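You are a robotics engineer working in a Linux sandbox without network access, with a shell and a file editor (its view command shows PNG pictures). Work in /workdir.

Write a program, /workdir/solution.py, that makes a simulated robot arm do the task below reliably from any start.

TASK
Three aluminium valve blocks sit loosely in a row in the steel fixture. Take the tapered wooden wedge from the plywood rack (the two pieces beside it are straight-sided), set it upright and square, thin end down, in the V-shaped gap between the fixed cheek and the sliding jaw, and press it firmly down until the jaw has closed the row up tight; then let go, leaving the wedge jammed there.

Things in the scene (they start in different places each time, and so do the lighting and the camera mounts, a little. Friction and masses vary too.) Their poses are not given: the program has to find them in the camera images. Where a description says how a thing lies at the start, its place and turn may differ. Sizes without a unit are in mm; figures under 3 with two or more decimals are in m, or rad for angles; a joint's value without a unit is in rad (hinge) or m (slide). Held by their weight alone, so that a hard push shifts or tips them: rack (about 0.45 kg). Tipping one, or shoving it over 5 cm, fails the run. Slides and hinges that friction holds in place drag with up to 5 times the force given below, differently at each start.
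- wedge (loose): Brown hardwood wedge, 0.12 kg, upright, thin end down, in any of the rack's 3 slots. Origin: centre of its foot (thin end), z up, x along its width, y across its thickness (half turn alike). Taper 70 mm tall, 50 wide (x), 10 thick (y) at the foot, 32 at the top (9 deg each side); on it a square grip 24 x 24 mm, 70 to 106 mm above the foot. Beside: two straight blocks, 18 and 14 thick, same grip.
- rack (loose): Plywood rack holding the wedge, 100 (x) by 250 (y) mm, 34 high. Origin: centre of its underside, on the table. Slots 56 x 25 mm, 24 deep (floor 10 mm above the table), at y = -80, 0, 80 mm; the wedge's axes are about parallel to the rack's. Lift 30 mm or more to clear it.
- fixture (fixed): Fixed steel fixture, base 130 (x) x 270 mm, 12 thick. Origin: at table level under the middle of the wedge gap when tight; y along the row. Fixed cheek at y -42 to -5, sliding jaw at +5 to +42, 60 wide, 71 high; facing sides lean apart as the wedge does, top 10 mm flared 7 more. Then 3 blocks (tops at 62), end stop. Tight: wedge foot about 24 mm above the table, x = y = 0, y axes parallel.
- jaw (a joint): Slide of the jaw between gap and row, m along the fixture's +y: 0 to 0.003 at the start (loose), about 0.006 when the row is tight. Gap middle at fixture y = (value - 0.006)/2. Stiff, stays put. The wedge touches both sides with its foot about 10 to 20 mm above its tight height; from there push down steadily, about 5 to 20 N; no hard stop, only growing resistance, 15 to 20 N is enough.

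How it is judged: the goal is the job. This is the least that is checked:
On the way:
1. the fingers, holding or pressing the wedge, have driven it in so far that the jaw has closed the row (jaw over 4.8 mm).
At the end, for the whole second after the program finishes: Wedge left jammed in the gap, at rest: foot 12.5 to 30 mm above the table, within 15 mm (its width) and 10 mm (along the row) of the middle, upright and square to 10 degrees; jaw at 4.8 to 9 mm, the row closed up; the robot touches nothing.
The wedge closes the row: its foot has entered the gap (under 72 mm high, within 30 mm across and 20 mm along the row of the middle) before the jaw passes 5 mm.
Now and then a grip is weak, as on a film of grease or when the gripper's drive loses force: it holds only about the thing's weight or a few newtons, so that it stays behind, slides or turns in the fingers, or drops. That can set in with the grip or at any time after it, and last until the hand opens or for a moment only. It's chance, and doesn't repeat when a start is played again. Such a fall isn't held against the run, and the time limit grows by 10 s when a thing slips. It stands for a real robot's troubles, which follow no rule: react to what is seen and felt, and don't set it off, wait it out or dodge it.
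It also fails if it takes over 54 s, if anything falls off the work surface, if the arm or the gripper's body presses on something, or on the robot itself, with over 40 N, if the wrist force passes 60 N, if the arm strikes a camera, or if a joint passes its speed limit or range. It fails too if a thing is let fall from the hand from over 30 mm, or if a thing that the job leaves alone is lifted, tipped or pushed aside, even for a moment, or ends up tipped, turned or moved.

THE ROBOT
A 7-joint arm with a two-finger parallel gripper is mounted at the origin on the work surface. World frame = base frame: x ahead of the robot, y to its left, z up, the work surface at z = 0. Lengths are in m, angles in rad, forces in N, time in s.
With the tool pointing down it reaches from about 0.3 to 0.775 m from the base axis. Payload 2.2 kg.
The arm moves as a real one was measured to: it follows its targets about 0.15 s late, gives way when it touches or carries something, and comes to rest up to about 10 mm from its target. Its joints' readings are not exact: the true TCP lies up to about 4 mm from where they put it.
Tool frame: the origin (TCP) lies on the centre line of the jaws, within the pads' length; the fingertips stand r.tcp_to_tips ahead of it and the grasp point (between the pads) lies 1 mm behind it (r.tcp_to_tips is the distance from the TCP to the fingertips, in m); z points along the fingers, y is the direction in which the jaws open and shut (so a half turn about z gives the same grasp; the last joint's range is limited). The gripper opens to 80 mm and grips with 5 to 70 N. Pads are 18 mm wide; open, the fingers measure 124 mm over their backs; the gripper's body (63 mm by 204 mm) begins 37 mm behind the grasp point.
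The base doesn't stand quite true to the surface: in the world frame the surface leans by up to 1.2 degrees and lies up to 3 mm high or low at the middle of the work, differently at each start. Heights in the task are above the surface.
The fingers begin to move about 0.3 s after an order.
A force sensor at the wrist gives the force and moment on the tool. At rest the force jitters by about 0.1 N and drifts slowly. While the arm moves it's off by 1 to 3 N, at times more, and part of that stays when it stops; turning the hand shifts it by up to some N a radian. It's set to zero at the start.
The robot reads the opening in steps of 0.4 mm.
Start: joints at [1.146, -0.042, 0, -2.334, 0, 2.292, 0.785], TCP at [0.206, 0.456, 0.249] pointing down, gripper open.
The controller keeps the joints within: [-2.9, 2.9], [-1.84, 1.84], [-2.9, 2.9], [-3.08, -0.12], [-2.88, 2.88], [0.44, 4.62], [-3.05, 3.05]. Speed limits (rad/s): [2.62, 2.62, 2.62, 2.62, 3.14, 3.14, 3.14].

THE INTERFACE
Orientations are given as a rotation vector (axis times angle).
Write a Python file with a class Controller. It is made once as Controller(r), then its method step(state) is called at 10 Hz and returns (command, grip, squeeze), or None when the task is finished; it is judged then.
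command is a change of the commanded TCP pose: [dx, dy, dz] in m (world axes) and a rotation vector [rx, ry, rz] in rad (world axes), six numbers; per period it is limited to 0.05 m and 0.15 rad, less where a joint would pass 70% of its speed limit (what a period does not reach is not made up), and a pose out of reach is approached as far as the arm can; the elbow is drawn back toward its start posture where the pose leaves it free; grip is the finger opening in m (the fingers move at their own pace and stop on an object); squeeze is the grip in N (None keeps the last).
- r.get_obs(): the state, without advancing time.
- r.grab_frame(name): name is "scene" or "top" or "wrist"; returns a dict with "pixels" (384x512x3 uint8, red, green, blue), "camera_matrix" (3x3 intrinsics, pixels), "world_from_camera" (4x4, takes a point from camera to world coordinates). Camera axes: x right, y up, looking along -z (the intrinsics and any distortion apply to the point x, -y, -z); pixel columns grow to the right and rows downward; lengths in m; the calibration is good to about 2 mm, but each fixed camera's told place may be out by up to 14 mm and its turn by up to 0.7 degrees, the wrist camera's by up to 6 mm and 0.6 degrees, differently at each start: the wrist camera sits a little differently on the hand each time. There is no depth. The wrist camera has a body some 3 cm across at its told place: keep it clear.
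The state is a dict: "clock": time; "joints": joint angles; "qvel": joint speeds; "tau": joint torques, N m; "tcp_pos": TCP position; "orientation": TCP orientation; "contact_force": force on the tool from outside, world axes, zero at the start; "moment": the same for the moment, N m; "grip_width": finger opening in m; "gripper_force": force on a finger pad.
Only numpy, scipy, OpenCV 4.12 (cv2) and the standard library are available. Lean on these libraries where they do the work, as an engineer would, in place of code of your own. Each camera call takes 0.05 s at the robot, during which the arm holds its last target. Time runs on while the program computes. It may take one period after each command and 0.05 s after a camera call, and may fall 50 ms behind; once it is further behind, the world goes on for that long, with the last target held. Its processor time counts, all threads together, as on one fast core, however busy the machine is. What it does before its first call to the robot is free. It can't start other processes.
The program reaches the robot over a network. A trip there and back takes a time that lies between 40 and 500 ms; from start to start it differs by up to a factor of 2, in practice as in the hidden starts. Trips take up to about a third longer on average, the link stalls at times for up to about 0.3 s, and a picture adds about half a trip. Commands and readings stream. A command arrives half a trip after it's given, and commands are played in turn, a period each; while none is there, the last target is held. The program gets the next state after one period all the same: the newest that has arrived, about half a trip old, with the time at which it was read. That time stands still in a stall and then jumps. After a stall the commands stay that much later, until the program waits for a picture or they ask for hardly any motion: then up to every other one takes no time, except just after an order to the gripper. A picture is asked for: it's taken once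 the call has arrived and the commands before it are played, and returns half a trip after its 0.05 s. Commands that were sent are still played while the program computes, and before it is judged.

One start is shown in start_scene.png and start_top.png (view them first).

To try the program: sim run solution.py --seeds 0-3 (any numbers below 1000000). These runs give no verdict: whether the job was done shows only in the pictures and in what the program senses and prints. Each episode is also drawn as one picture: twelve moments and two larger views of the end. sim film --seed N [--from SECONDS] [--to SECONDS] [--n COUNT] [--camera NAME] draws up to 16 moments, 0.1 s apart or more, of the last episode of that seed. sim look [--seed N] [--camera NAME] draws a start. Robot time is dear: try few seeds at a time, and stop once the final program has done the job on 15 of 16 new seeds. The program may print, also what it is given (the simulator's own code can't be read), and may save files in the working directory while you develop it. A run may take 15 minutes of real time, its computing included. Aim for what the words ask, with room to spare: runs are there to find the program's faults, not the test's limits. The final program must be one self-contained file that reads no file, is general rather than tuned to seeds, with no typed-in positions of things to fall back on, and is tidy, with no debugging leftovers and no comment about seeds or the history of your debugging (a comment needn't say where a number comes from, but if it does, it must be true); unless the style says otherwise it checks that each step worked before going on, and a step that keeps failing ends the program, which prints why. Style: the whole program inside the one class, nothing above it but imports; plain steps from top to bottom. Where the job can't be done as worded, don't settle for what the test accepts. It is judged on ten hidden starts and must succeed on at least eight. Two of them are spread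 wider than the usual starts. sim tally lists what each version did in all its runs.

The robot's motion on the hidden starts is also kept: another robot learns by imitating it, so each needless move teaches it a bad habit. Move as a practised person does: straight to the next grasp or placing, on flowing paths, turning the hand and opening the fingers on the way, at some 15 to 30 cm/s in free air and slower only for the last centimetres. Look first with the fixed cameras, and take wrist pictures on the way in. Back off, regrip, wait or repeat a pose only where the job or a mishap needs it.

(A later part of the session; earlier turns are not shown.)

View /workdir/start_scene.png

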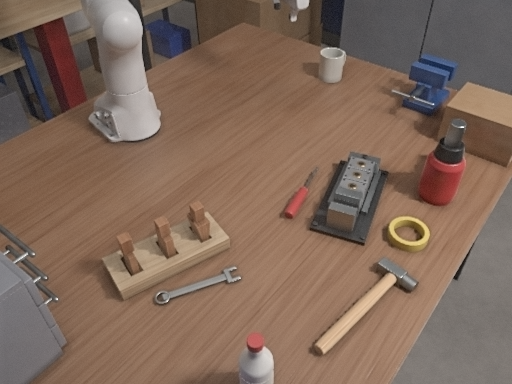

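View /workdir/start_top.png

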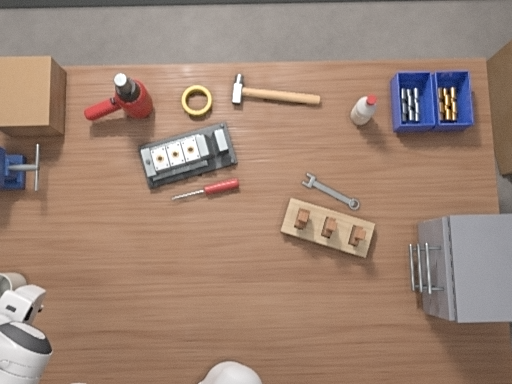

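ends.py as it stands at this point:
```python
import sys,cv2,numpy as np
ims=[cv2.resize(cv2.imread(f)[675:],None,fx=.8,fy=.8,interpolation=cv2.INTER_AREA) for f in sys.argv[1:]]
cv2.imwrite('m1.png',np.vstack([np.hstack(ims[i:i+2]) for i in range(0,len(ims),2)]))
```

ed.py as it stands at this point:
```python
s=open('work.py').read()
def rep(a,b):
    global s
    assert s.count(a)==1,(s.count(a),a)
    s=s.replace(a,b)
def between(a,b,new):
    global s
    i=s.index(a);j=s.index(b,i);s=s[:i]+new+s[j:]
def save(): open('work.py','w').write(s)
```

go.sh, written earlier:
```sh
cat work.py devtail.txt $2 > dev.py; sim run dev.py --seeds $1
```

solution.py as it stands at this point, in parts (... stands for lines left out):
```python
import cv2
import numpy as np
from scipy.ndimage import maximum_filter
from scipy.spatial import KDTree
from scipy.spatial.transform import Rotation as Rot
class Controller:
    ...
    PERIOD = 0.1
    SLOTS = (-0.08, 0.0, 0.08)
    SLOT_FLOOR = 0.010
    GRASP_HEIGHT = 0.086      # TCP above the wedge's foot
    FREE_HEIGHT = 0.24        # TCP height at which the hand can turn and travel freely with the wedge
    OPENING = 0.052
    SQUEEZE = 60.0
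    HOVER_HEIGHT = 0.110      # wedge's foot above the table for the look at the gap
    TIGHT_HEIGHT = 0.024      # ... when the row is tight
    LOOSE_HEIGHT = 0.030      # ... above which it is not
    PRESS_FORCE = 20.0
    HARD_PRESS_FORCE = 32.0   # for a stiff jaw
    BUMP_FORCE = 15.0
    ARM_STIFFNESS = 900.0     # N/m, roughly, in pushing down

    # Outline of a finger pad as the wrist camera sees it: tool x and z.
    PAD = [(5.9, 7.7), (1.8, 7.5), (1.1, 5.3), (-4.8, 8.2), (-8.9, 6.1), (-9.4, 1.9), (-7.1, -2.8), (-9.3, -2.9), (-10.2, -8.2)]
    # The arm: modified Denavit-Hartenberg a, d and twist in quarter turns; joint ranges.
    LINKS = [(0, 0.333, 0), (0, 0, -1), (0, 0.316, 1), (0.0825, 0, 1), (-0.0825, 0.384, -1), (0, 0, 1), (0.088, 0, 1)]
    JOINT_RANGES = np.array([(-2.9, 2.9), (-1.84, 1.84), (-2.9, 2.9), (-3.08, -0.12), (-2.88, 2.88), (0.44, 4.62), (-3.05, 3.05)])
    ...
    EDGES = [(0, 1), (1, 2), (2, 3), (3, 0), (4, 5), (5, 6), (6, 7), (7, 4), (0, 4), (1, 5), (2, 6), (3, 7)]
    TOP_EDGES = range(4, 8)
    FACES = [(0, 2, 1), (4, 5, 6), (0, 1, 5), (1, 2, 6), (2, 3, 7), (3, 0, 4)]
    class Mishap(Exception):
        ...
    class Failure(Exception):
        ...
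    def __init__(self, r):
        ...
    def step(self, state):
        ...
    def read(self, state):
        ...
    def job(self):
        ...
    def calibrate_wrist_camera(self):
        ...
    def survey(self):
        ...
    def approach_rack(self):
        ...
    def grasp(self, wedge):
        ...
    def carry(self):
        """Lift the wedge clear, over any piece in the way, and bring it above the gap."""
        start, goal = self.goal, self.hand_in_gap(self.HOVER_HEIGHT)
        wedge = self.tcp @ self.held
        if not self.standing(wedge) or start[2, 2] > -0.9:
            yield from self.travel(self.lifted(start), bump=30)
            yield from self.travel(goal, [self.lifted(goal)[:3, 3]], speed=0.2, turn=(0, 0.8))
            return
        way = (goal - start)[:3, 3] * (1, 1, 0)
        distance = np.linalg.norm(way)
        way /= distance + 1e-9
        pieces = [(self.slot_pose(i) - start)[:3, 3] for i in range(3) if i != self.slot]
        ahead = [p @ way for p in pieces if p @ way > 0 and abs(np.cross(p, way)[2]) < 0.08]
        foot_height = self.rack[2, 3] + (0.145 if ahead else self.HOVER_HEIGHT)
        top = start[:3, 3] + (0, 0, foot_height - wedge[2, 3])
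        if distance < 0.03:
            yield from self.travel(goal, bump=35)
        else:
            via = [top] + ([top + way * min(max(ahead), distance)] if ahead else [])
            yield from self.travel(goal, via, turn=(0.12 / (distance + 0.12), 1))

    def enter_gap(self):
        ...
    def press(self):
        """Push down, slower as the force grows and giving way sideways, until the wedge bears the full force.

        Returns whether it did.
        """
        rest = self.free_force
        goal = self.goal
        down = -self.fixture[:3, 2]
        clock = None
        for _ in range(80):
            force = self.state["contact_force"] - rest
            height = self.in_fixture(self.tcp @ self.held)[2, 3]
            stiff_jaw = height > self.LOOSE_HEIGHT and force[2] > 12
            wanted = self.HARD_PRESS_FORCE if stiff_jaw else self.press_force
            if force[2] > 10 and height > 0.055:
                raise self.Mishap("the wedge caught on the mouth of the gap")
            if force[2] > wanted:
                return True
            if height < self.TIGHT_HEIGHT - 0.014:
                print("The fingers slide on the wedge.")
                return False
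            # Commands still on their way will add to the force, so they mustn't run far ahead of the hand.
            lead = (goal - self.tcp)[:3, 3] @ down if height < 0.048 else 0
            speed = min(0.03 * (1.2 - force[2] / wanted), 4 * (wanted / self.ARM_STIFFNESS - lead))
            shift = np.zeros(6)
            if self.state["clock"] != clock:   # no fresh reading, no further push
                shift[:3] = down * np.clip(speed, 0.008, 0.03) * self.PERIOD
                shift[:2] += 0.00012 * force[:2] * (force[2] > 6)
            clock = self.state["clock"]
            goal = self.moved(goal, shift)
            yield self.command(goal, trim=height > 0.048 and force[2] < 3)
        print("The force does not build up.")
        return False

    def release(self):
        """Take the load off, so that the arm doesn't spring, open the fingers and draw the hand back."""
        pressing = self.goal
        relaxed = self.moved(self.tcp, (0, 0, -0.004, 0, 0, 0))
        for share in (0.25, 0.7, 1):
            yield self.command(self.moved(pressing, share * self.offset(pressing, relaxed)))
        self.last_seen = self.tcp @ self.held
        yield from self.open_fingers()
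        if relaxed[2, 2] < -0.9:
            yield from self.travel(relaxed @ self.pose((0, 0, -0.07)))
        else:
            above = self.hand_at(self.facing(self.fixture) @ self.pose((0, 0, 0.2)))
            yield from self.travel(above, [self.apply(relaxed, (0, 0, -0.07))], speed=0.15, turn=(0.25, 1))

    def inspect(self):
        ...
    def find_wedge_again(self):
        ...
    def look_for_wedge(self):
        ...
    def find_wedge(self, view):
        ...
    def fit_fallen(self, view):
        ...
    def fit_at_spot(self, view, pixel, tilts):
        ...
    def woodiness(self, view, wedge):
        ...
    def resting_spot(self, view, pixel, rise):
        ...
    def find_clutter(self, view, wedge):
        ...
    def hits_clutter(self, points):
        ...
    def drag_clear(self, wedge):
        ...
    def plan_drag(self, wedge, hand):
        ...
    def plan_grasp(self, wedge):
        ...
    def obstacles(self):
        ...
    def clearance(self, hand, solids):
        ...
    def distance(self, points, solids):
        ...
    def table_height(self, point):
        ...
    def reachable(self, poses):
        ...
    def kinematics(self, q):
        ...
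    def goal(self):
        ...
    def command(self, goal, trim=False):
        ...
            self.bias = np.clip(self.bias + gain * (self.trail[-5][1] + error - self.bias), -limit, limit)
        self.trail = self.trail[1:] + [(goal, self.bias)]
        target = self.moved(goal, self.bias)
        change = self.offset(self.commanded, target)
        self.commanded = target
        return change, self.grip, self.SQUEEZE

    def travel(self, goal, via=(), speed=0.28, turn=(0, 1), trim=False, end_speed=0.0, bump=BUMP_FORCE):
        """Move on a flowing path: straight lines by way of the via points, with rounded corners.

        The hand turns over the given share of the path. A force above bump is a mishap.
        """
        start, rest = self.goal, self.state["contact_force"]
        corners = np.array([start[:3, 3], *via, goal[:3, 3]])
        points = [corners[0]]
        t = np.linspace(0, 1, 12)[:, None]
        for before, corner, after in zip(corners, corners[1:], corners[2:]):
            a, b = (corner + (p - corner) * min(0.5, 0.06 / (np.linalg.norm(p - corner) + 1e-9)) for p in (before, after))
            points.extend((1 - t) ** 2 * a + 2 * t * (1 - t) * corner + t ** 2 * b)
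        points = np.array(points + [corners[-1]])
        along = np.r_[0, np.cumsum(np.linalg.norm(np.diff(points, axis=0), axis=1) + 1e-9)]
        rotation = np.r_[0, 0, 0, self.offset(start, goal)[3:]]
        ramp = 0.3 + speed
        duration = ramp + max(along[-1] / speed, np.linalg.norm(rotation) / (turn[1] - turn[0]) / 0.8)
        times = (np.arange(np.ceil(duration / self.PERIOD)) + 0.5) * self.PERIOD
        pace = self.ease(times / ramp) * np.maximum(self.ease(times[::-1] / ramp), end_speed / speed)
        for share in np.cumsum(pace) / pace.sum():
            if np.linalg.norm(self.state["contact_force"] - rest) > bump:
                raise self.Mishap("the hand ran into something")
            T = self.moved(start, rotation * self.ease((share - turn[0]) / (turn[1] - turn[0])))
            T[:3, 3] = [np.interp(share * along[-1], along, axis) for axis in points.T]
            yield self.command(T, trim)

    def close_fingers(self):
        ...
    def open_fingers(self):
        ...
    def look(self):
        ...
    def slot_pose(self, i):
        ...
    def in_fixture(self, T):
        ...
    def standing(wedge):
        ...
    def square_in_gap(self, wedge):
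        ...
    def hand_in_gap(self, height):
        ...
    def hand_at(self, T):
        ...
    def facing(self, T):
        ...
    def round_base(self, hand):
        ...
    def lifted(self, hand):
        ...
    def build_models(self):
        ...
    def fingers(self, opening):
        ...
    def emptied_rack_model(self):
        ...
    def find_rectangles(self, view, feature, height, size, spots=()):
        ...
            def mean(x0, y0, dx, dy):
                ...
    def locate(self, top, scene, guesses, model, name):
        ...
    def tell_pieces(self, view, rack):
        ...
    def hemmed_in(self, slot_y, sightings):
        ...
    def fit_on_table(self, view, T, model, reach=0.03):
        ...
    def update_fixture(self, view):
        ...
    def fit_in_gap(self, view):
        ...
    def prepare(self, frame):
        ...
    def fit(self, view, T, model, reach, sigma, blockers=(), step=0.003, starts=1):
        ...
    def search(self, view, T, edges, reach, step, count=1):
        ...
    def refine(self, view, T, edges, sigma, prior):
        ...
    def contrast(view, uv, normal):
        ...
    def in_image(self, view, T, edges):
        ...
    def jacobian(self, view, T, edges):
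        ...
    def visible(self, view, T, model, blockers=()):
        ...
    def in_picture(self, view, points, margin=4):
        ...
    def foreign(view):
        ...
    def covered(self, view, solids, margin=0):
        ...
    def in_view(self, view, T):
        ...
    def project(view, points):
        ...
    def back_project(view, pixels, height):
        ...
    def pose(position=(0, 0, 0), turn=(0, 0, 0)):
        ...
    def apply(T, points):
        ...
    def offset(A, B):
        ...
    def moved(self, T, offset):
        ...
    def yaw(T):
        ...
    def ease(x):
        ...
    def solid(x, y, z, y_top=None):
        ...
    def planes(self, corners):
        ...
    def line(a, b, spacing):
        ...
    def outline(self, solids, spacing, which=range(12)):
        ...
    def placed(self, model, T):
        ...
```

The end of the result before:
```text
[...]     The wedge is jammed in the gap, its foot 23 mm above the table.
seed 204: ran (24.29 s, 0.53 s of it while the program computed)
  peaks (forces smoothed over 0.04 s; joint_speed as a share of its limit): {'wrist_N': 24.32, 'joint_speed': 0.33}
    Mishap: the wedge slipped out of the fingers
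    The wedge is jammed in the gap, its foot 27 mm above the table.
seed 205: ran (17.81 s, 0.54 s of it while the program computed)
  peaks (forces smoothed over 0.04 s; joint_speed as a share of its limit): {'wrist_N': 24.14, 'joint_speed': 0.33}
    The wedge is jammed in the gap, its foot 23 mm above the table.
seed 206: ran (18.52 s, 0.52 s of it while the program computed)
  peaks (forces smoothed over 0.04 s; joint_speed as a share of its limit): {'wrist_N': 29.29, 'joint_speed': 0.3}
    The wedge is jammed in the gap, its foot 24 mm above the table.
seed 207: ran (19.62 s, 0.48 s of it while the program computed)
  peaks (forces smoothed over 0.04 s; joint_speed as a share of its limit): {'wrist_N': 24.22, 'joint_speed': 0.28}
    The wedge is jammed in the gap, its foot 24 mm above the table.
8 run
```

```bash
cd /workdir; python3 ends.py pics/film_*_20[0-7].png; cp m1.png m2.png; sim film --seed 204 --from 6.5 --to 16 --n 16; sim run solution.py --seeds 208-215 | grep -vE "drawn|printed"; python3 ends.py pics/film_*_20[89].png pics/film_*_21[0-5].png
```

View /workdir/m2.png

View /workdir/m1.png

```text
picture: /workdir/pics/part_3_204.png
seed 208: ran (17.86 s, 0.53 s of it while the program computed)
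  peaks (forces smoothed over 0.04 s; joint_speed as a share of its limit): {'wrist_N': 24.49, 'joint_speed': 0.31}
    The wedge is jammed in the gap, its foot 22 mm above the table.
seed 209: ran (19.65 s, 0.61 s of it while the program computed)
  peaks (forces smoothed over 0.04 s; joint_speed as a share of its limit): {'wrist_N': 22.01, 'joint_speed': 0.33}
    The wedge is jammed in the gap, its foot 24 mm above the table.
seed 210: ran (20.65 s, 0.52 s of it while the program computed)
  peaks (forces smoothed over 0.04 s; joint_speed as a share of its limit): {'wrist_N': 22.17, 'joint_speed': 0.34}
    The wedge is jammed in the gap, its foot 26 mm above the table.
seed 211: ran (18.87 s, 0.53 s of it while the program computed)
  peaks (forces smoothed over 0.04 s; joint_speed as a share of its limit): {'wrist_N': 21.8, 'joint_speed': 0.24}
    The wedge is jammed in the gap, its foot 23 mm above the table.
seed 212: ran (17.71 s, 0.46 s of it while the program computed)
  peaks (forces smoothed over 0.04 s; joint_speed as a share of its limit): {'wrist_N': 23.56, 'joint_speed': 0.27}
    The wedge is jammed in the gap, its foot 26 mm above the table.
seed 213: ran (18.42 s, 0.47 s of it while the program computed)
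  peaks (forces smoothed over 0.04 s; joint_speed as a share of its limit): {'wrist_N': 23.58, 'joint_speed': 0.33}
    The wedge is jammed in the gap, its foot 25 mm above the table.
seed 214: ran (18.28 s, 0.5 s of it while the program computed)
  peaks (forces smoothed over 0.04 s; joint_speed as a share of its limit): {'wrist_N': 23.41, 'joint_speed': 0.3}
    The wedge is jammed in the gap, its foot 23 mm above the table.
seed 215: ran (19.86 s, 0.54 s of it while the program computed)
  peaks (forces smoothed over 0.04 s; joint_speed as a share of its limit): {'wrist_N': 23.77, 'joint_speed': 0.27}
    The wedge is jammed in the gap, its foot 25 mm above the table.
8 run
```

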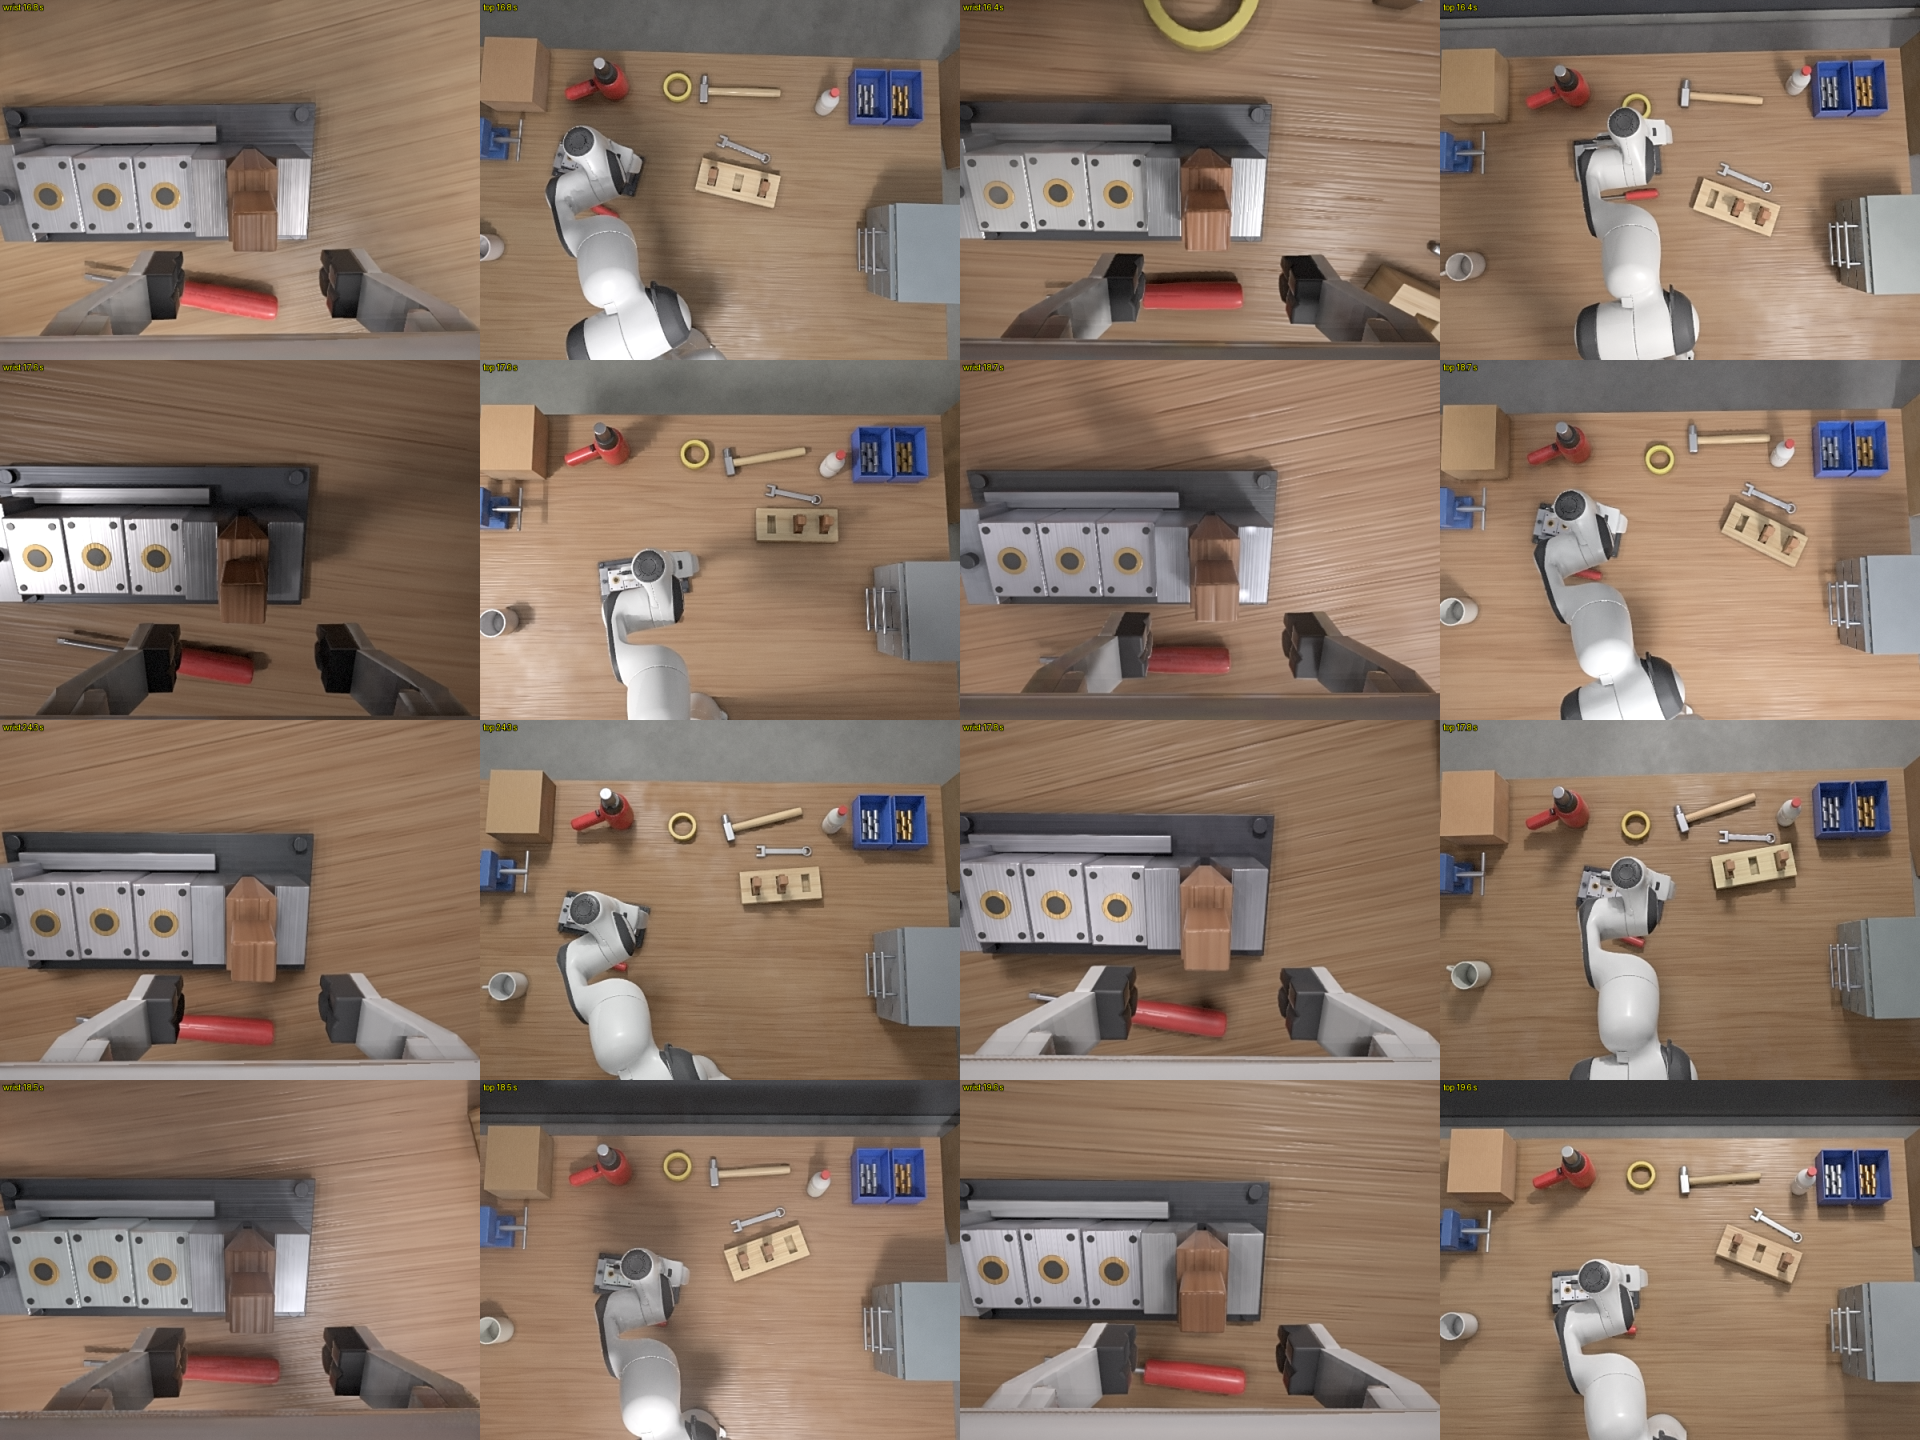

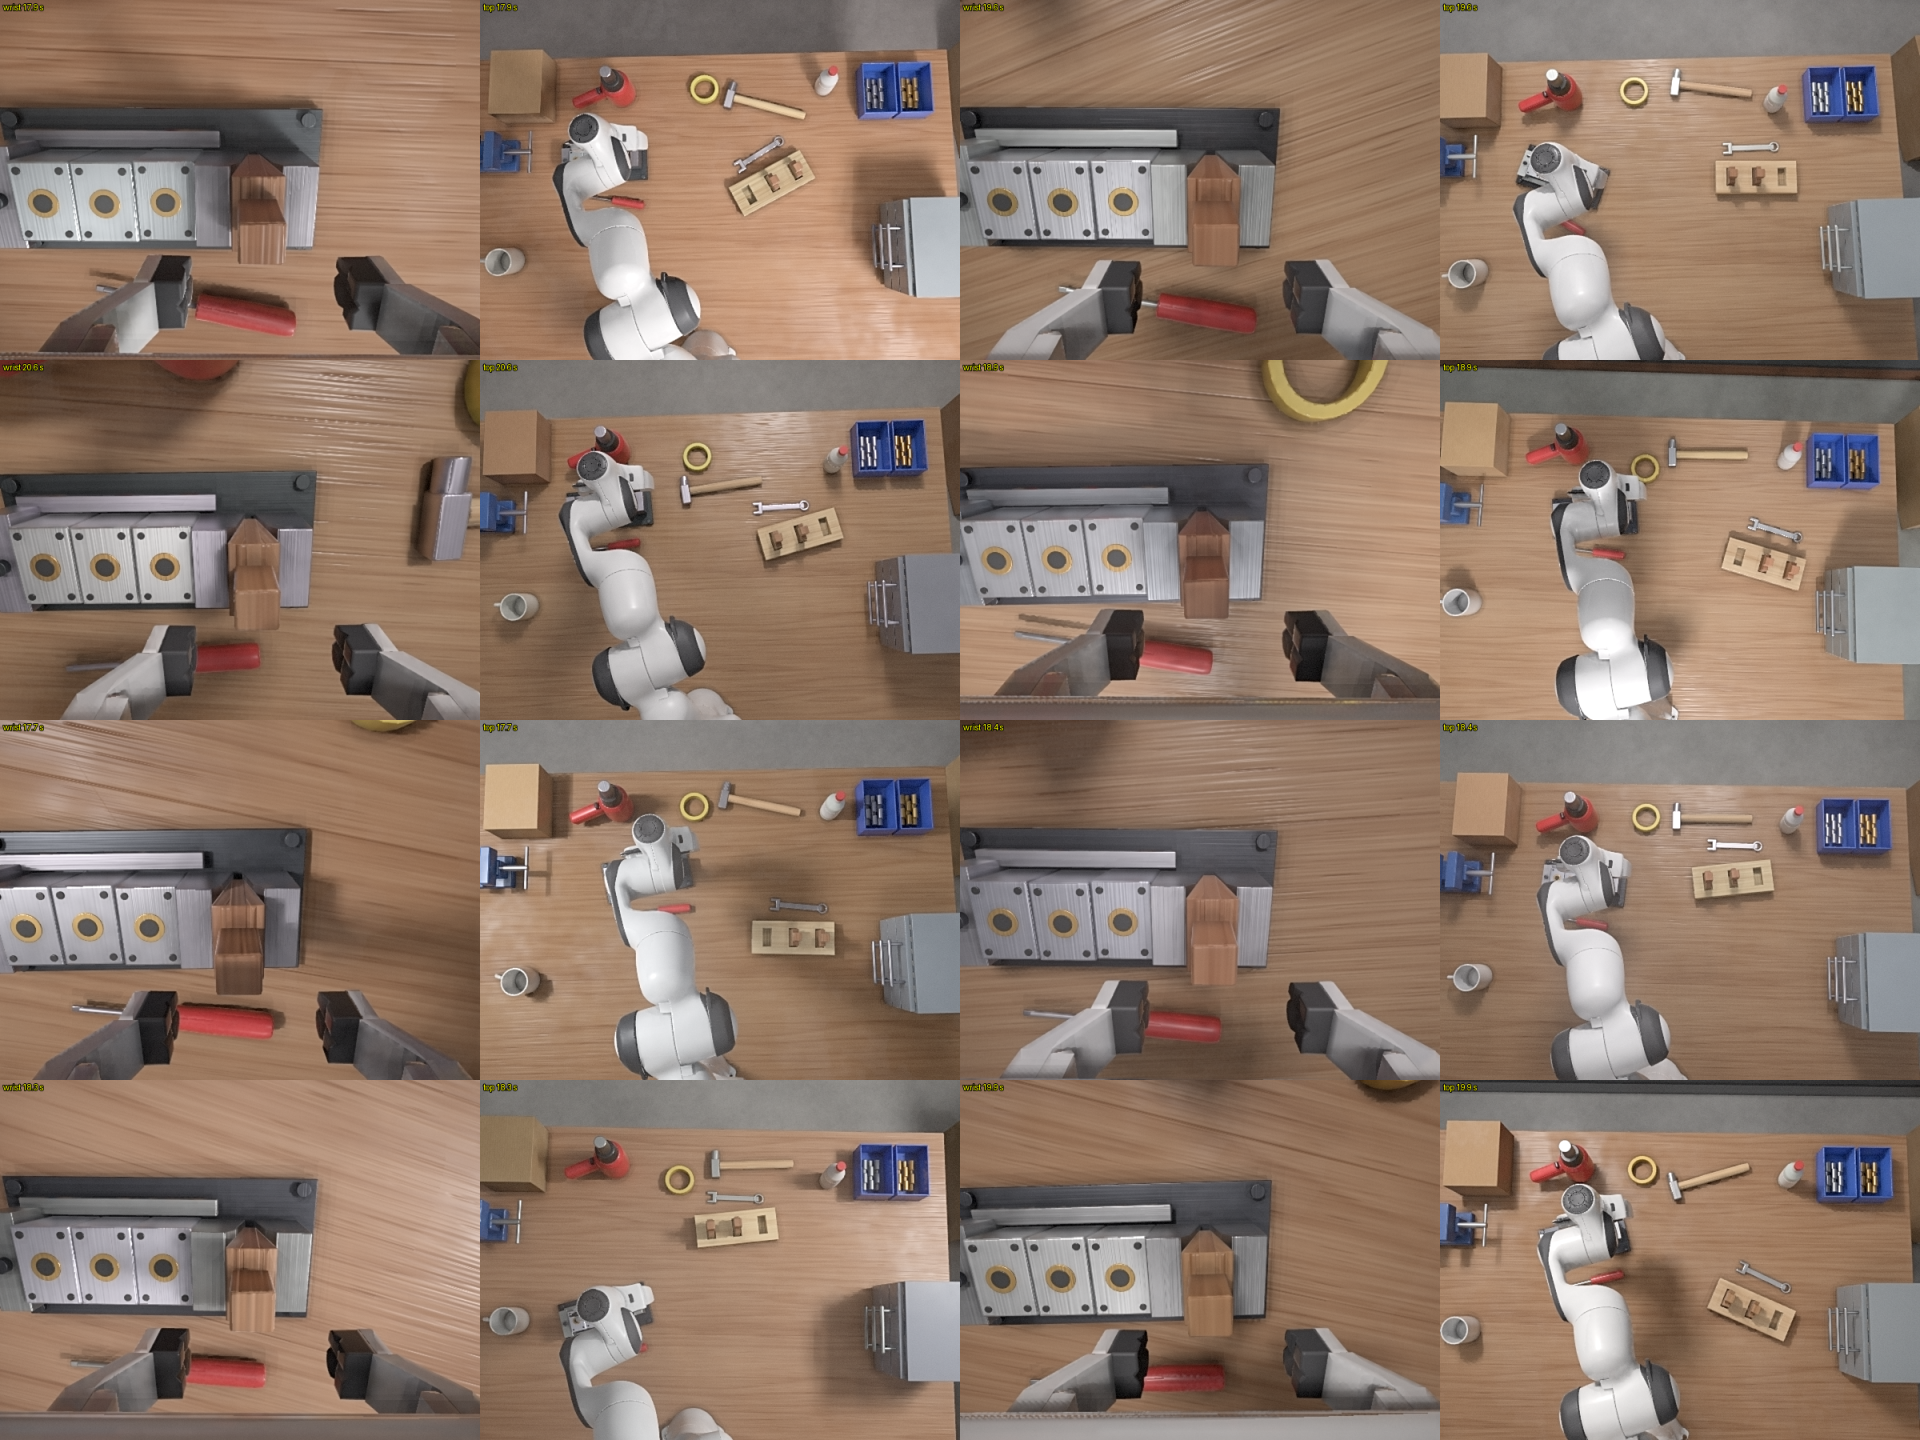

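View /workdir/pics/part_3_204.png

```bash
cd /workdir; grep -nE "DEV|note|seed|pickle|open\(" solution.py; head -9 solution.py; grep -c "" solution.py; sim tally | tail -25
```

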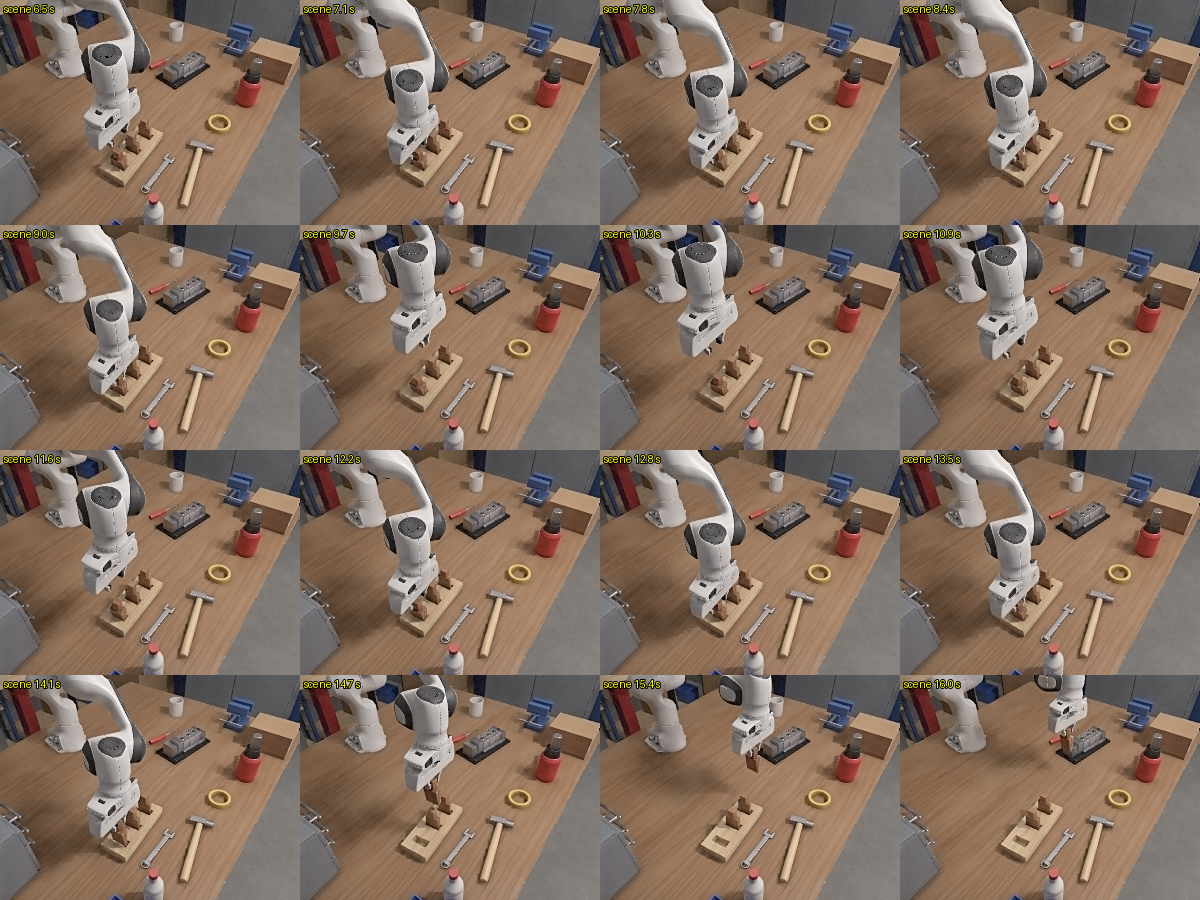

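```text
import cv2
import numpy as np
from scipy.ndimage import maximum_filter
from scipy.spatial import KDTree
from scipy.spatial.transform import Rotation as Rot


class Controller:
    """Takes the wedge from the rack and jams it in the fixture.
964
versions 1-7: 28 runs
version 8, dev.py: 1 runs, on seeds 10; peak wrist force 25 N, highest fall 0 mm, largest shift of a thing to be left alone 8 mm
version 9, dev.py: 1 runs, on seeds 11; peak wrist force 23 N, highest fall 15 mm, largest shift of a thing to be left alone 6 mm
version 10, dev.py: 1 runs, on seeds 13; peak wrist force 32 N, highest fall 26 mm, largest shift of a thing to be left alone 2 mm
version 11, dev.py: 1 runs, on seeds 12; peak wrist force 28 N, highest fall 0 mm, largest shift of a thing to be left alone 2 mm
version 12, dev.py: 9 runs, on seeds 14-21,51; peak wrist force 34 N, highest fall 0 mm, largest shift of a thing to be left alone 9 mm
version 13, dev.py: 1 runs, on seeds 18; peak wrist force 26 N, highest fall 0 mm, largest shift of a thing to be left alone 4 mm
version 14, dev.py: 2 runs, on seeds 22-23; peak wrist force 32 N, highest fall 0 mm, largest shift of a thing to be left alone 5 mm
version 15, dev.py: 1 runs, on seeds 6; peak wrist force 29 N, highest fall 83 mm, largest shift of a thing to be left alone 7 mm
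version 16, dev.py: 2 runs, on seeds 24-25; peak wrist force 35 N, highest fall 90 mm, largest shift of a thing to be left alone 48 mm
version 17, solution.py: 8 runs, on seeds 100-107; peak wrist force 40 N, highest fall 0 mm, largest shift of a thing to be left alone 10 mm
version 18, dev.py: 1 runs, on seeds 102; peak wrist force 41 N, highest fall 0 mm, largest shift of a thing to be left alone 6 mm
version 19, solution.py as it stands: 17 runs, on seeds 102,200-215; peak wrist force 32 N, highest fall 0 mm, largest shift of a thing to be left alone 12 mm
```

```bash
cd /workdir; sim tally | head -12; mkdir -p cmp; for s in $(seq 200 215); do p=$(sim film --seed $s --from 0 --to 30 --n 2 --camera top | cut -d' ' -f2); mv $p cmp/$s.png; done; python3 -c "
import cv2,numpy as np
o=[]
for s in range(200,216):
    im=cv2.imread(f'cmp/{s}.png');
    if s==200: print(im.shape)
    o.append(im)
cv2.imwrite('m1.png',np.vstack(o[:3]))
"
```

View /workdir/m1.png

```text
versions 1-7: 28 runs
version 8, dev.py: 1 runs, on seeds 10; peak wrist force 25 N, highest fall 0 mm, largest shift of a thing to be left alone 8 mm
version 9, dev.py: 1 runs, on seeds 11; peak wrist force 23 N, highest fall 15 mm, largest shift of a thing to be left alone 6 mm
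version 10, dev.py: 1 runs, on seeds 13; peak wrist force 32 N, highest fall 26 mm, largest shift of a thing to be left alone 2 mm
version 11, dev.py: 1 runs, on seeds 12; peak wrist force 28 N, highest fall 0 mm, largest shift of a thing to be left alone 2 mm
version 12, dev.py: 9 runs, on seeds 14-21,51; peak wrist force 34 N, highest fall 0 mm, largest shift of a thing to be left alone 9 mm
version 13, dev.py: 1 runs, on seeds 18; peak wrist force 26 N, highest fall 0 mm, largest shift of a thing to be left alone 4 mm
version 14, dev.py: 2 runs, on seeds 22-23; peak wrist force 32 N, highest fall 0 mm, largest shift of a thing to be left alone 5 mm
version 15, dev.py: 1 runs, on seeds 6; peak wrist force 29 N, highest fall 83 mm, largest shift of a thing to be left alone 7 mm
version 16, dev.py: 2 runs, on seeds 24-25; peak wrist force 35 N, highest fall 90 mm, largest shift of a thing to be left alone 48 mm
version 17, solution.py: 8 runs, on seeds 100-107; peak wrist force 40 N, highest fall 0 mm, largest shift of a thing to be left alone 10 mm
version 18, dev.py: 1 runs, on seeds 102; peak wrist force 41 N, highest fall 0 mm, largest shift of a thing to be left alone 6 mm
(450, 1200, 3)
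```

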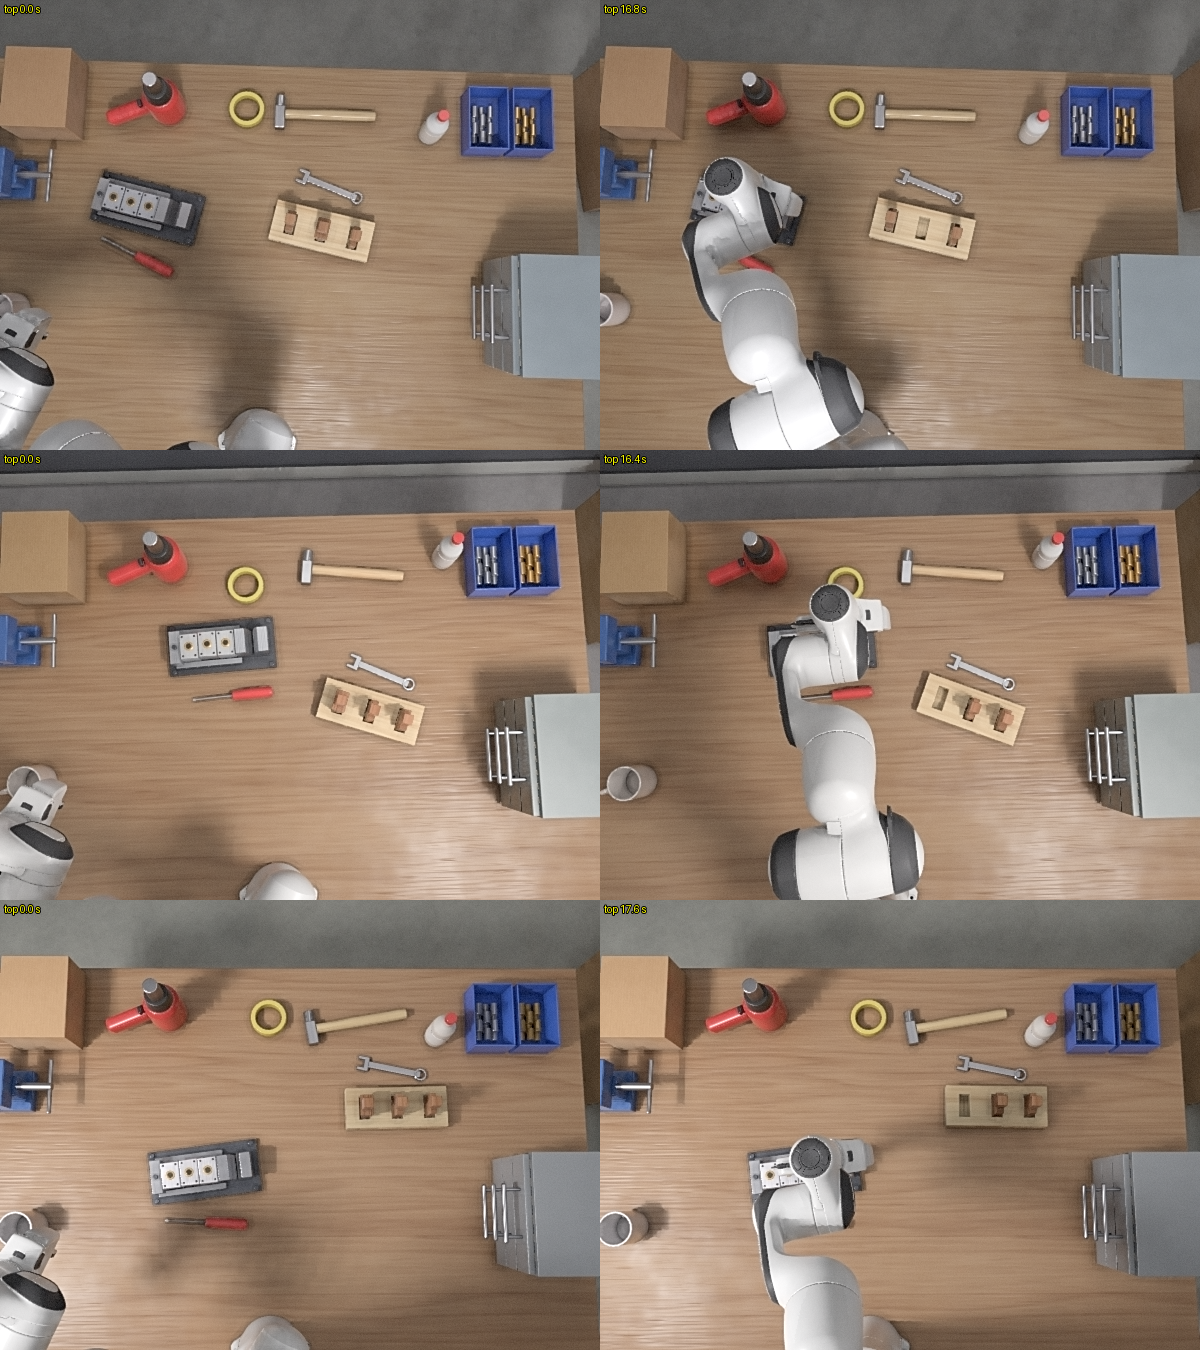

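```bash
cd /workdir; cat > lift.py <<'E'
import pickle,glob,sys,os,numpy as np
from scipy.spatial.transform import Rotation as Rot
np.set_printoptions(precision=1,suppress=True,linewidth=220,sign=' ',floatmode='fixed')
for F in sorted(glob.glob('data/r_*'),key=os.path.getmtime)[-int(sys.argv[1]):]:
    log,_,_=pickle.load(open(F,'rb'))
    i=next(k for k,l in enumerate(log) if l[0]['gripper_force']>3)
    L=[l[0] for l in log[i:i+30]];R0=Rot.from_rotvec(L[0]['orientation'])
    foot=np.array([s['tcp_pos']+Rot.from_rotvec(s['orientation']).apply([0,0,.086]) for s in L]);d=(foot-foot[0])*1e3
    u=foot[0]*[1,1,0];u/=np.linalg.norm(u);t=np.cross([0,0,1],u)
    k=np.argmax(d[:,2]>45)+1;z=np.maximum.accumulate(d[:k,2])
    print(F[7:11],'r %.2f'%np.hypot(*foot[0,:2]),'radial',np.interp([1,5,10,17,24,40],z,d[:k]@u),'tang',np.interp([5,10,24],z,d[:k]@t),'Fr',np.array([(s['contact_force']-L[0]['contact_force'])@u for s in L[3:k]]))
    if len(sys.argv)>2:
        for s,x in zip(L[:k],d): print('   ',x@u,x[2],s['qvel']*100,np.degrees(s['joints']-L[0]['joints']))
E
python3 lift.py 22; python3 lift.py 2 v
```

```text
6462 r 0.56 radial [  1.7   3.9   6.6   8.4  10.2  12.5] tang [-1.4 -1.9 -1.7] Fr [-0.2 -0.6  0.6  0.4  0.6 -0.1  2.0]
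1251 r 0.53 radial [  2.0   4.5   7.3   9.0  10.8  13.6] tang [-1.9 -2.5 -2.4] Fr [-0.9 -0.7 -0.3  0.7  1.5  0.3  0.4  3.6]
2771 r 0.63 radial [  1.9   4.3   6.6   8.5  10.3  13.5] tang [-1.0 -1.4 -1.9] Fr [-1.6 -1.8  0.0  0.7 -1.5 -1.1  0.2 -0.0]
1643 r 0.71 radial [  1.9   4.8   8.1  11.0  13.4  16.3] tang [-0.6 -0.8 -0.9] Fr [-1.4 -1.7 -1.3 -0.2 -0.4 -0.4  0.8  0.0]
1252 r 0.44 radial [  2.4   6.0   7.5   9.5  11.1  14.5] tang [-1.2 -1.4 -1.3] Fr [-0.8 -0.4  0.2  0.3 -1.8 -0.7  1.8  1.2]
5463 r 0.65 radial [  1.4   3.6   6.4   8.4   9.9  12.8] tang [-0.6 -0.8 -1.1] Fr [-1.3 -1.6 -1.5 -1.0  0.2  0.3 -3.1  1.0  1.9]
0170 r 0.67 radial [  2.5   5.2   7.0   9.4  11.8  14.4] tang [-1.0 -1.1 -1.3] Fr [-1.0 -1.7 -1.4 -1.6 -1.4 -1.3  0.5  0.5 -0.9  1.6  2.0]
0805 r 0.59 radial [  1.7   4.1   6.8   9.1  10.4  13.0] tang [-1.3 -1.6 -1.5] Fr [-0.6 -0.6  1.0  0.2  0.2  1.2  3.1]
4407 r 0.59 radial [  2.0   4.2   6.9   9.0  10.5  13.1] tang [-2.0 -2.5 -2.4] Fr [-0.7 -0.9 -0.3  0.9  0.6 -1.9 -1.8 -0.3]
5464 r 0.55 radial [  3.5   5.6   8.1   9.8  11.5  14.0] tang [-3.2 -3.5 -3.2] Fr [-0.8 -1.2 -1.1 -1.6 -0.9  0.1  0.3 -1.2  0.2  3.2]
5045 r 0.63 radial [  1.4   3.8   6.2   9.1  10.6  12.6] tang [-1.2 -1.3 -1.3] Fr [-1.0 -1.2 -0.8  0.2  1.6  1.8  0.2  2.0  2.6]
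3420 r 0.46 radial [  2.0   4.8   7.8   9.4  10.8  13.3] tang [-1.4 -1.7 -1.3] Fr [-0.4 -0.5  1.0  0.7  0.3  0.0  0.1]
7261 r 0.63 radial [  1.7   4.1   6.2   8.8  10.8  13.6] tang [-0.9 -1.1 -1.4] Fr [-0.1  0.0  0.6  0.2  0.1  1.1  0.6  1.9]
3889 r 0.68 radial [  2.1   5.6   7.7  10.4  11.8  14.9] tang [-0.9 -1.5 -2.2] Fr [-1.2 -1.1 -0.1  0.1 -2.1 -0.3  1.4 -0.2]
9385 r 0.56 radial [  1.9   3.9   6.0   8.9  10.5  13.1] tang [-1.8 -2.1 -2.1] Fr [-1.9 -2.3 -1.7 -0.4  0.0 -0.5 -0.5  1.2]
4543 r 0.57 radial [  0.9   3.0   5.2   8.2   9.8  12.2] tang [-0.5 -0.6 -0.8] Fr [-0.2  0.3  0.5 -0.5 -0.5  0.3  0.7]
7110 r 0.56 radial [  2.0   4.2   6.4   8.5  10.3  12.9] tang [-1.6 -2.0 -1.9] Fr [-1.7 -1.6 -1.3 -0.2 -0.2 -1.7 -1.1  0.6]
9381 r 0.66 radial [  1.1   3.4   5.8   8.1  10.3  13.5] tang [-0.2 -0.1  0.1] Fr [-1.0 -1.0 -0.9 -1.0  0.6  1.8  0.1  1.1  1.5  3.6]
3493 r 0.44 radial [  2.3   6.1   8.2  10.4  11.8  14.0] tang [-1.3 -1.6 -1.4] Fr [-1.3 -0.6  0.1 -0.3 -0.8 -1.3 -1.3  0.8]
1785 r 0.47 radial [  2.4   5.7   7.3   9.2  10.7  14.2] tang [-1.3 -1.4 -1.2] Fr [-1.1 -1.0 -1.0  0.2  0.0 -1.8 -0.4  1.2  2.8]
1565 r 0.54 radial [  1.9   4.2   5.9   8.2   9.7  12.5] tang [-2.1 -2.1 -1.9] Fr [-1.2 -1.1 -0.7 -0.5 -2.0 -2.4 -1.4  0.5]
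6816 r 0.46 radial [  2.5   5.8   8.2  10.3  11.8  14.8] tang [-2.9 -2.9 -2.2] Fr [ 0.2 -0.2 -0.0 -0.0 -0.5 -1.1 -0.5 -0.5  1.0]
1565 r 0.54 radial [  1.9   4.2   5.9   8.2   9.7  12.5] tang [-2.1 -2.1 -1.9] Fr [-1.2 -1.1 -0.7 -0.5 -2.0 -2.4 -1.4  0.5]
    0.0 0.0 [-6.0 -0.0  6.2 -0.2 -4.1  1.4 -0.0] [ 0.0  0.0  0.0  0.0  0.0  0.0  0.0]
    0.2775173151890418 -0.05650705600711292 [-5.0 -0.1  4.6  0.3 -5.1  1.7  0.1] [-0.3  0.0  0.3 -0.0 -0.3  0.1 -0.0]
    0.5757033490794256 -0.058970474755851154 [-4.7  0.2  4.6  0.2 -5.2  1.1 -0.1] [-0.6 -0.0  0.5  0.0 -0.5  0.2 -0.0]
    0.8153878568803149 -0.08337761300473978 [-4.5 -0.1  4.3 -0.1 -4.6  1.0 -0.1] [-0.8 -0.0  0.8 -0.0 -0.8  0.2 -0.0]
    1.0224454334139732 -0.12845573870971794 [-4.7 -0.1  4.6 -0.0 -3.4  1.0  0.2] [-1.1 -0.0  1.0 -0.0 -1.0  0.3 -0.0]
    1.2379575580427506 -0.07410167337108808 [-4.2 -0.5  4.0  0.0 -3.9 -0.1  0.1] [-1.4 -0.0  1.3 -0.0 -1.3  0.3 -0.0]
    1.534888712528675 0.42374146333554186 [-3.3 -2.8  2.0  0.6 -7.4  0.1  2.0] [-1.6 -0.1  1.5  0.0 -1.5  0.3  0.0]
    3.894647558103115 3.980904421556422 [ -2.4 -13.5   1.0   0.2  -9.3  -0.5   6.0] [-1.7 -0.4  1.5  0.1 -2.0  0.3  0.2]
    8.21342695469496 16.895063494017705 [ -0.9 -35.6  -0.1   1.2 -13.7 -26.0  10.1] [-1.8 -1.9  1.6  0.1 -2.7 -0.4  0.7]
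    12.009676487760856 35.481161701923014 [ -1.4 -52.3   0.0   7.9 -15.4 -42.7  11.4] [-1.9 -4.0  1.6  0.3 -3.4 -2.1  1.2]
    16.804711185379016 77.27126945301636 [  0.0 -65.8   0.1   7.8 -14.9 -68.4  13.1] [-2.0 -8.6  1.6  1.0 -4.5 -6.6  2.1]
6816 r 0.46 radial [  2.5   5.8   8.2  10.3  11.8  14.8] tang [-2.9 -2.9 -2.2] Fr [ 0.2 -0.2 -0.0 -0.0 -0.5 -1.1 -0.5 -0.5  1.0]
    0.0 0.0 [-7.4 -0.5  6.3  0.1 -4.3  0.4 -0.0] [ 0.0  0.0  0.0  0.0  0.0  0.0  0.0]
    0.11022202978527712 -0.011728631857166327 [-7.2  0.1  6.3  0.3 -4.5  0.4 -0.0] [-0.3  0.0  0.3  0.0 -0.2  0.0 -0.0]
    0.33018247426949293 -0.011606559573218433 [-6.6 -0.0  5.3  0.3 -5.3  0.7  0.0] [-0.8 -0.0  0.7  0.0 -0.5  0.0  0.0]
    0.4875155398343123 -0.020612838881148288 [-6.3  0.1  5.2  0.1 -5.7  0.9 -0.0] [-1.1 -0.0  1.0  0.0 -0.8  0.1 -0.0]
    0.6448551793149723 -0.02766697796403872 [-6.2  0.2  5.4  0.2 -4.4  0.5  0.1] [-1.5 -0.0  1.3  0.0 -1.1  0.1 -0.0]
    0.7858694292815731 -0.03326769589329093 [-5.9  0.1  5.4  0.3 -3.7 -0.0  0.2] [-1.9  0.0  1.6  0.1 -1.4  0.1 -0.0]
    0.9916349130954774 0.03889556585003062 [-6.0  0.1  4.4  0.6 -5.2 -0.2  0.8] [-2.1 -0.0  1.8  0.1 -1.5  0.1  0.0]
    2.657646009901089 1.08202140058819 [ -4.1  -3.2   1.7   3.7 -11.1   0.0   7.3] [-2.5 -0.0  2.1  0.2 -2.1  0.1  0.3]
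    7.284579384935754 6.863409058609826 [ -1.5 -20.6   0.5   1.4 -17.1 -12.2  13.8] [-2.6 -0.7  2.1  0.4 -2.8 -0.0  0.8]
    10.834469592818305 18.841638086526086 [ -3.0 -42.8  -0.2   4.7 -22.6 -40.0  16.7] [-2.7 -2.3  2.1  0.6 -3.9 -1.3  1.6]
    14.730238203241472 39.12151769840712 [ -0.9 -63.3   2.0   7.6 -22.5 -61.8  21.9] [-2.9 -5.1  2.2  0.9 -5.1 -4.1  2.6]
    15.470332320797327 68.587302075893 [ -0.0 -70.8  20.4  -1.6 -16.7 -68.0  35.0] [-2.9 -9.4  2.8  1.1 -6.4 -8.2  4.3]
```

```bash
cd /workdir; python3 - <<'E'
from ed import *
rep("trim=False, end_speed=0.0, bump=BUMP_FORCE):","trim=False, end_speed=0.0, bump=BUMP_FORCE, rising=False):")
rep('''A force above bump is a mishap.
        """
''','''A force above bump is a mishap.
        On rising after a descent, joint 6 sticks and the hand would swing out: its slack is taken up for the first stretch.
        """
        slack = np.zeros(6)
        if rising:
            J = self.kinematics(self.state["joints"])[1]
            slack = J[:, 5] * self.WRIST_SLACK * np.sign(np.linalg.pinv(J)[5, 2])
''')
rep('''            yield self.command(T, trim)
''','''            taken_up = self.ease(share * along[-1] / 0.004) - self.ease((share * along[-1] - 0.05) / 0.15)
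            yield self.command(self.moved(T, taken_up * slack), trim)
''')
rep('''    ARM_STIFFNESS''','''    WRIST_SLACK = 0.035       # rad that joint 6's target must turn back before the joint follows
    ARM_STIFFNESS''')
rep("yield from self.travel(goal, via, turn=(0.12 / (distance + 0.12), 1))","yield from self.travel(goal, via, turn=(0.12 / (distance + 0.12), 1), rising=True)")
rep("yield from self.travel(self.lifted(start), bump=30)","yield from self.travel(self.lifted(start), bump=30, rising=True)")
rep("yield from self.travel(relaxed @ self.pose((0, 0, -0.07)))","yield from self.travel(relaxed @ self.pose((0, 0, -0.07)), rising=True)")
save()
E
(bash go.sh 200-201; bash go.sh 102; bash go.sh 18) | grep -E "seed .*ran|peaks|held |look|jammed|Mishap|Trace"; python3 lift.py 4; sim tally | tail -1
```

```text
seed 200: ran (17.17 s, 0.56 s of it while the program computed)
  peaks (forces smoothed over 0.04 s; joint_speed as a share of its limit): {'wrist_N': 25.4, 'joint_speed': 0.24}
    4.7 look [ -3.857   0.094  -0.096 -18.792  -4.98   -9.078]
    9.9 look [-1.516 -1.742 -2.087 17.827 -5.911 18.58 ]
    9.9 held 0.73 [ -1.582   0.318  -3.524 -15.731 -40.13   -1.831]
    15.7 look [  9.422   1.535  -0.045  -2.023 -29.806  -3.266]
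    The wedge is jammed in the gap, its foot 21 mm above the table.
seed 201: ran (22.18 s, 0.61 s of it while the program computed)
  peaks (forces smoothed over 0.04 s; joint_speed as a share of its limit): {'wrist_N': 26.37, 'joint_speed': 0.24}
    4.6 look [ -5.239   0.987   0.506 -10.75    8.249  -9.182]
    Mishap: the wedge slipped out of the fingers
    9.7 look [ 10.57   -1.174  -3.86    9.885 -30.281 -11.699]
    14.9 look [  1.601   0.958  -3.326  27.294 -37.697  12.744]
    14.9 held 0.75 [-1.354 -0.08  -1.609 -3.267 13.615  0.047]
    20.7 look [  9.798  -0.839  -1.092 -14.991 -34.498   0.372]
    The wedge is jammed in the gap, its foot 20 mm above the table.
seed 102: ran (18.8 s, 0.56 s of it while the program computed)
  peaks (forces smoothed over 0.04 s; joint_speed as a share of its limit): {'wrist_N': 31.84, 'joint_speed': 0.4}
    5.3 look [-5.725  1.32   1.236 -5.079 11.248 -9.985]
    10.5 look [ -0.973  -3.409  -0.312   3.892 -10.097  21.758]
    10.5 held 0.69 [-0.807 -0.069 -1.965 -5.793 -2.646 -0.694]
    17.2 look [ 10.514   2.303  -1.331  -0.812 -31.82    1.054]
    The wedge is jammed in the gap, its foot 23 mm above the table.
seed 18: ran (19.03 s, 0.55 s of it while the program computed)
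  peaks (forces smoothed over 0.04 s; joint_speed as a share of its limit): {'wrist_N': 24.2, 'joint_speed': 0.34}
    5.7 look [ -2.502   2.064  -1.009 -25.38   -0.675 -12.53 ]
    11.6 look [-3.244 -1.189  0.717 11.937 -9.573 16.995]
    11.6 held 0.70 [-0.696 -2.554 -2.046 -5.767 -3.016  0.747]
    17.5 look [ 10.783  -0.626   1.241 -15.421 -32.763   0.066]
    The wedge is jammed in the gap, its foot 25 mm above the table.
9003 r 0.53 radial [ 0.2  0.9  1.6  2.5  3.4  5.5] tang [-0.3 -0.2  0.3] Fr [-1.4 -1.2  0.1  0.2  1.9  0.5  1.4]
0141 r 0.48 radial [ 1.0  2.1  3.4  5.1  6.6  9.5] tang [ 0.0  0.2  1.2] Fr [ 0.2  0.2  0.3  0.7  0.1  0.4  0.4  0.1 -0.9]
6816 r 0.46 radial [ 0.4  0.4  1.5  2.9  4.1  6.2] tang [-1.7 -1.4 -0.5] Fr [ 0.2 -0.2 -0.1 -0.2  0.1 -0.3  0.4 -0.4  1.0]
4543 r 0.57 radial [ 0.2  0.6  1.2  2.0  2.7  4.3] tang [ 0.4  0.6  1.1] Fr [ 0.9  1.2  1.4  1.5  2.6  0.1  1.4]
version 20, dev.py: 4 runs, on seeds 18,102,200-201; peak wrist force 32 N, highest fall 0 mm, largest shift of a thing to be left alone 2 mm
```

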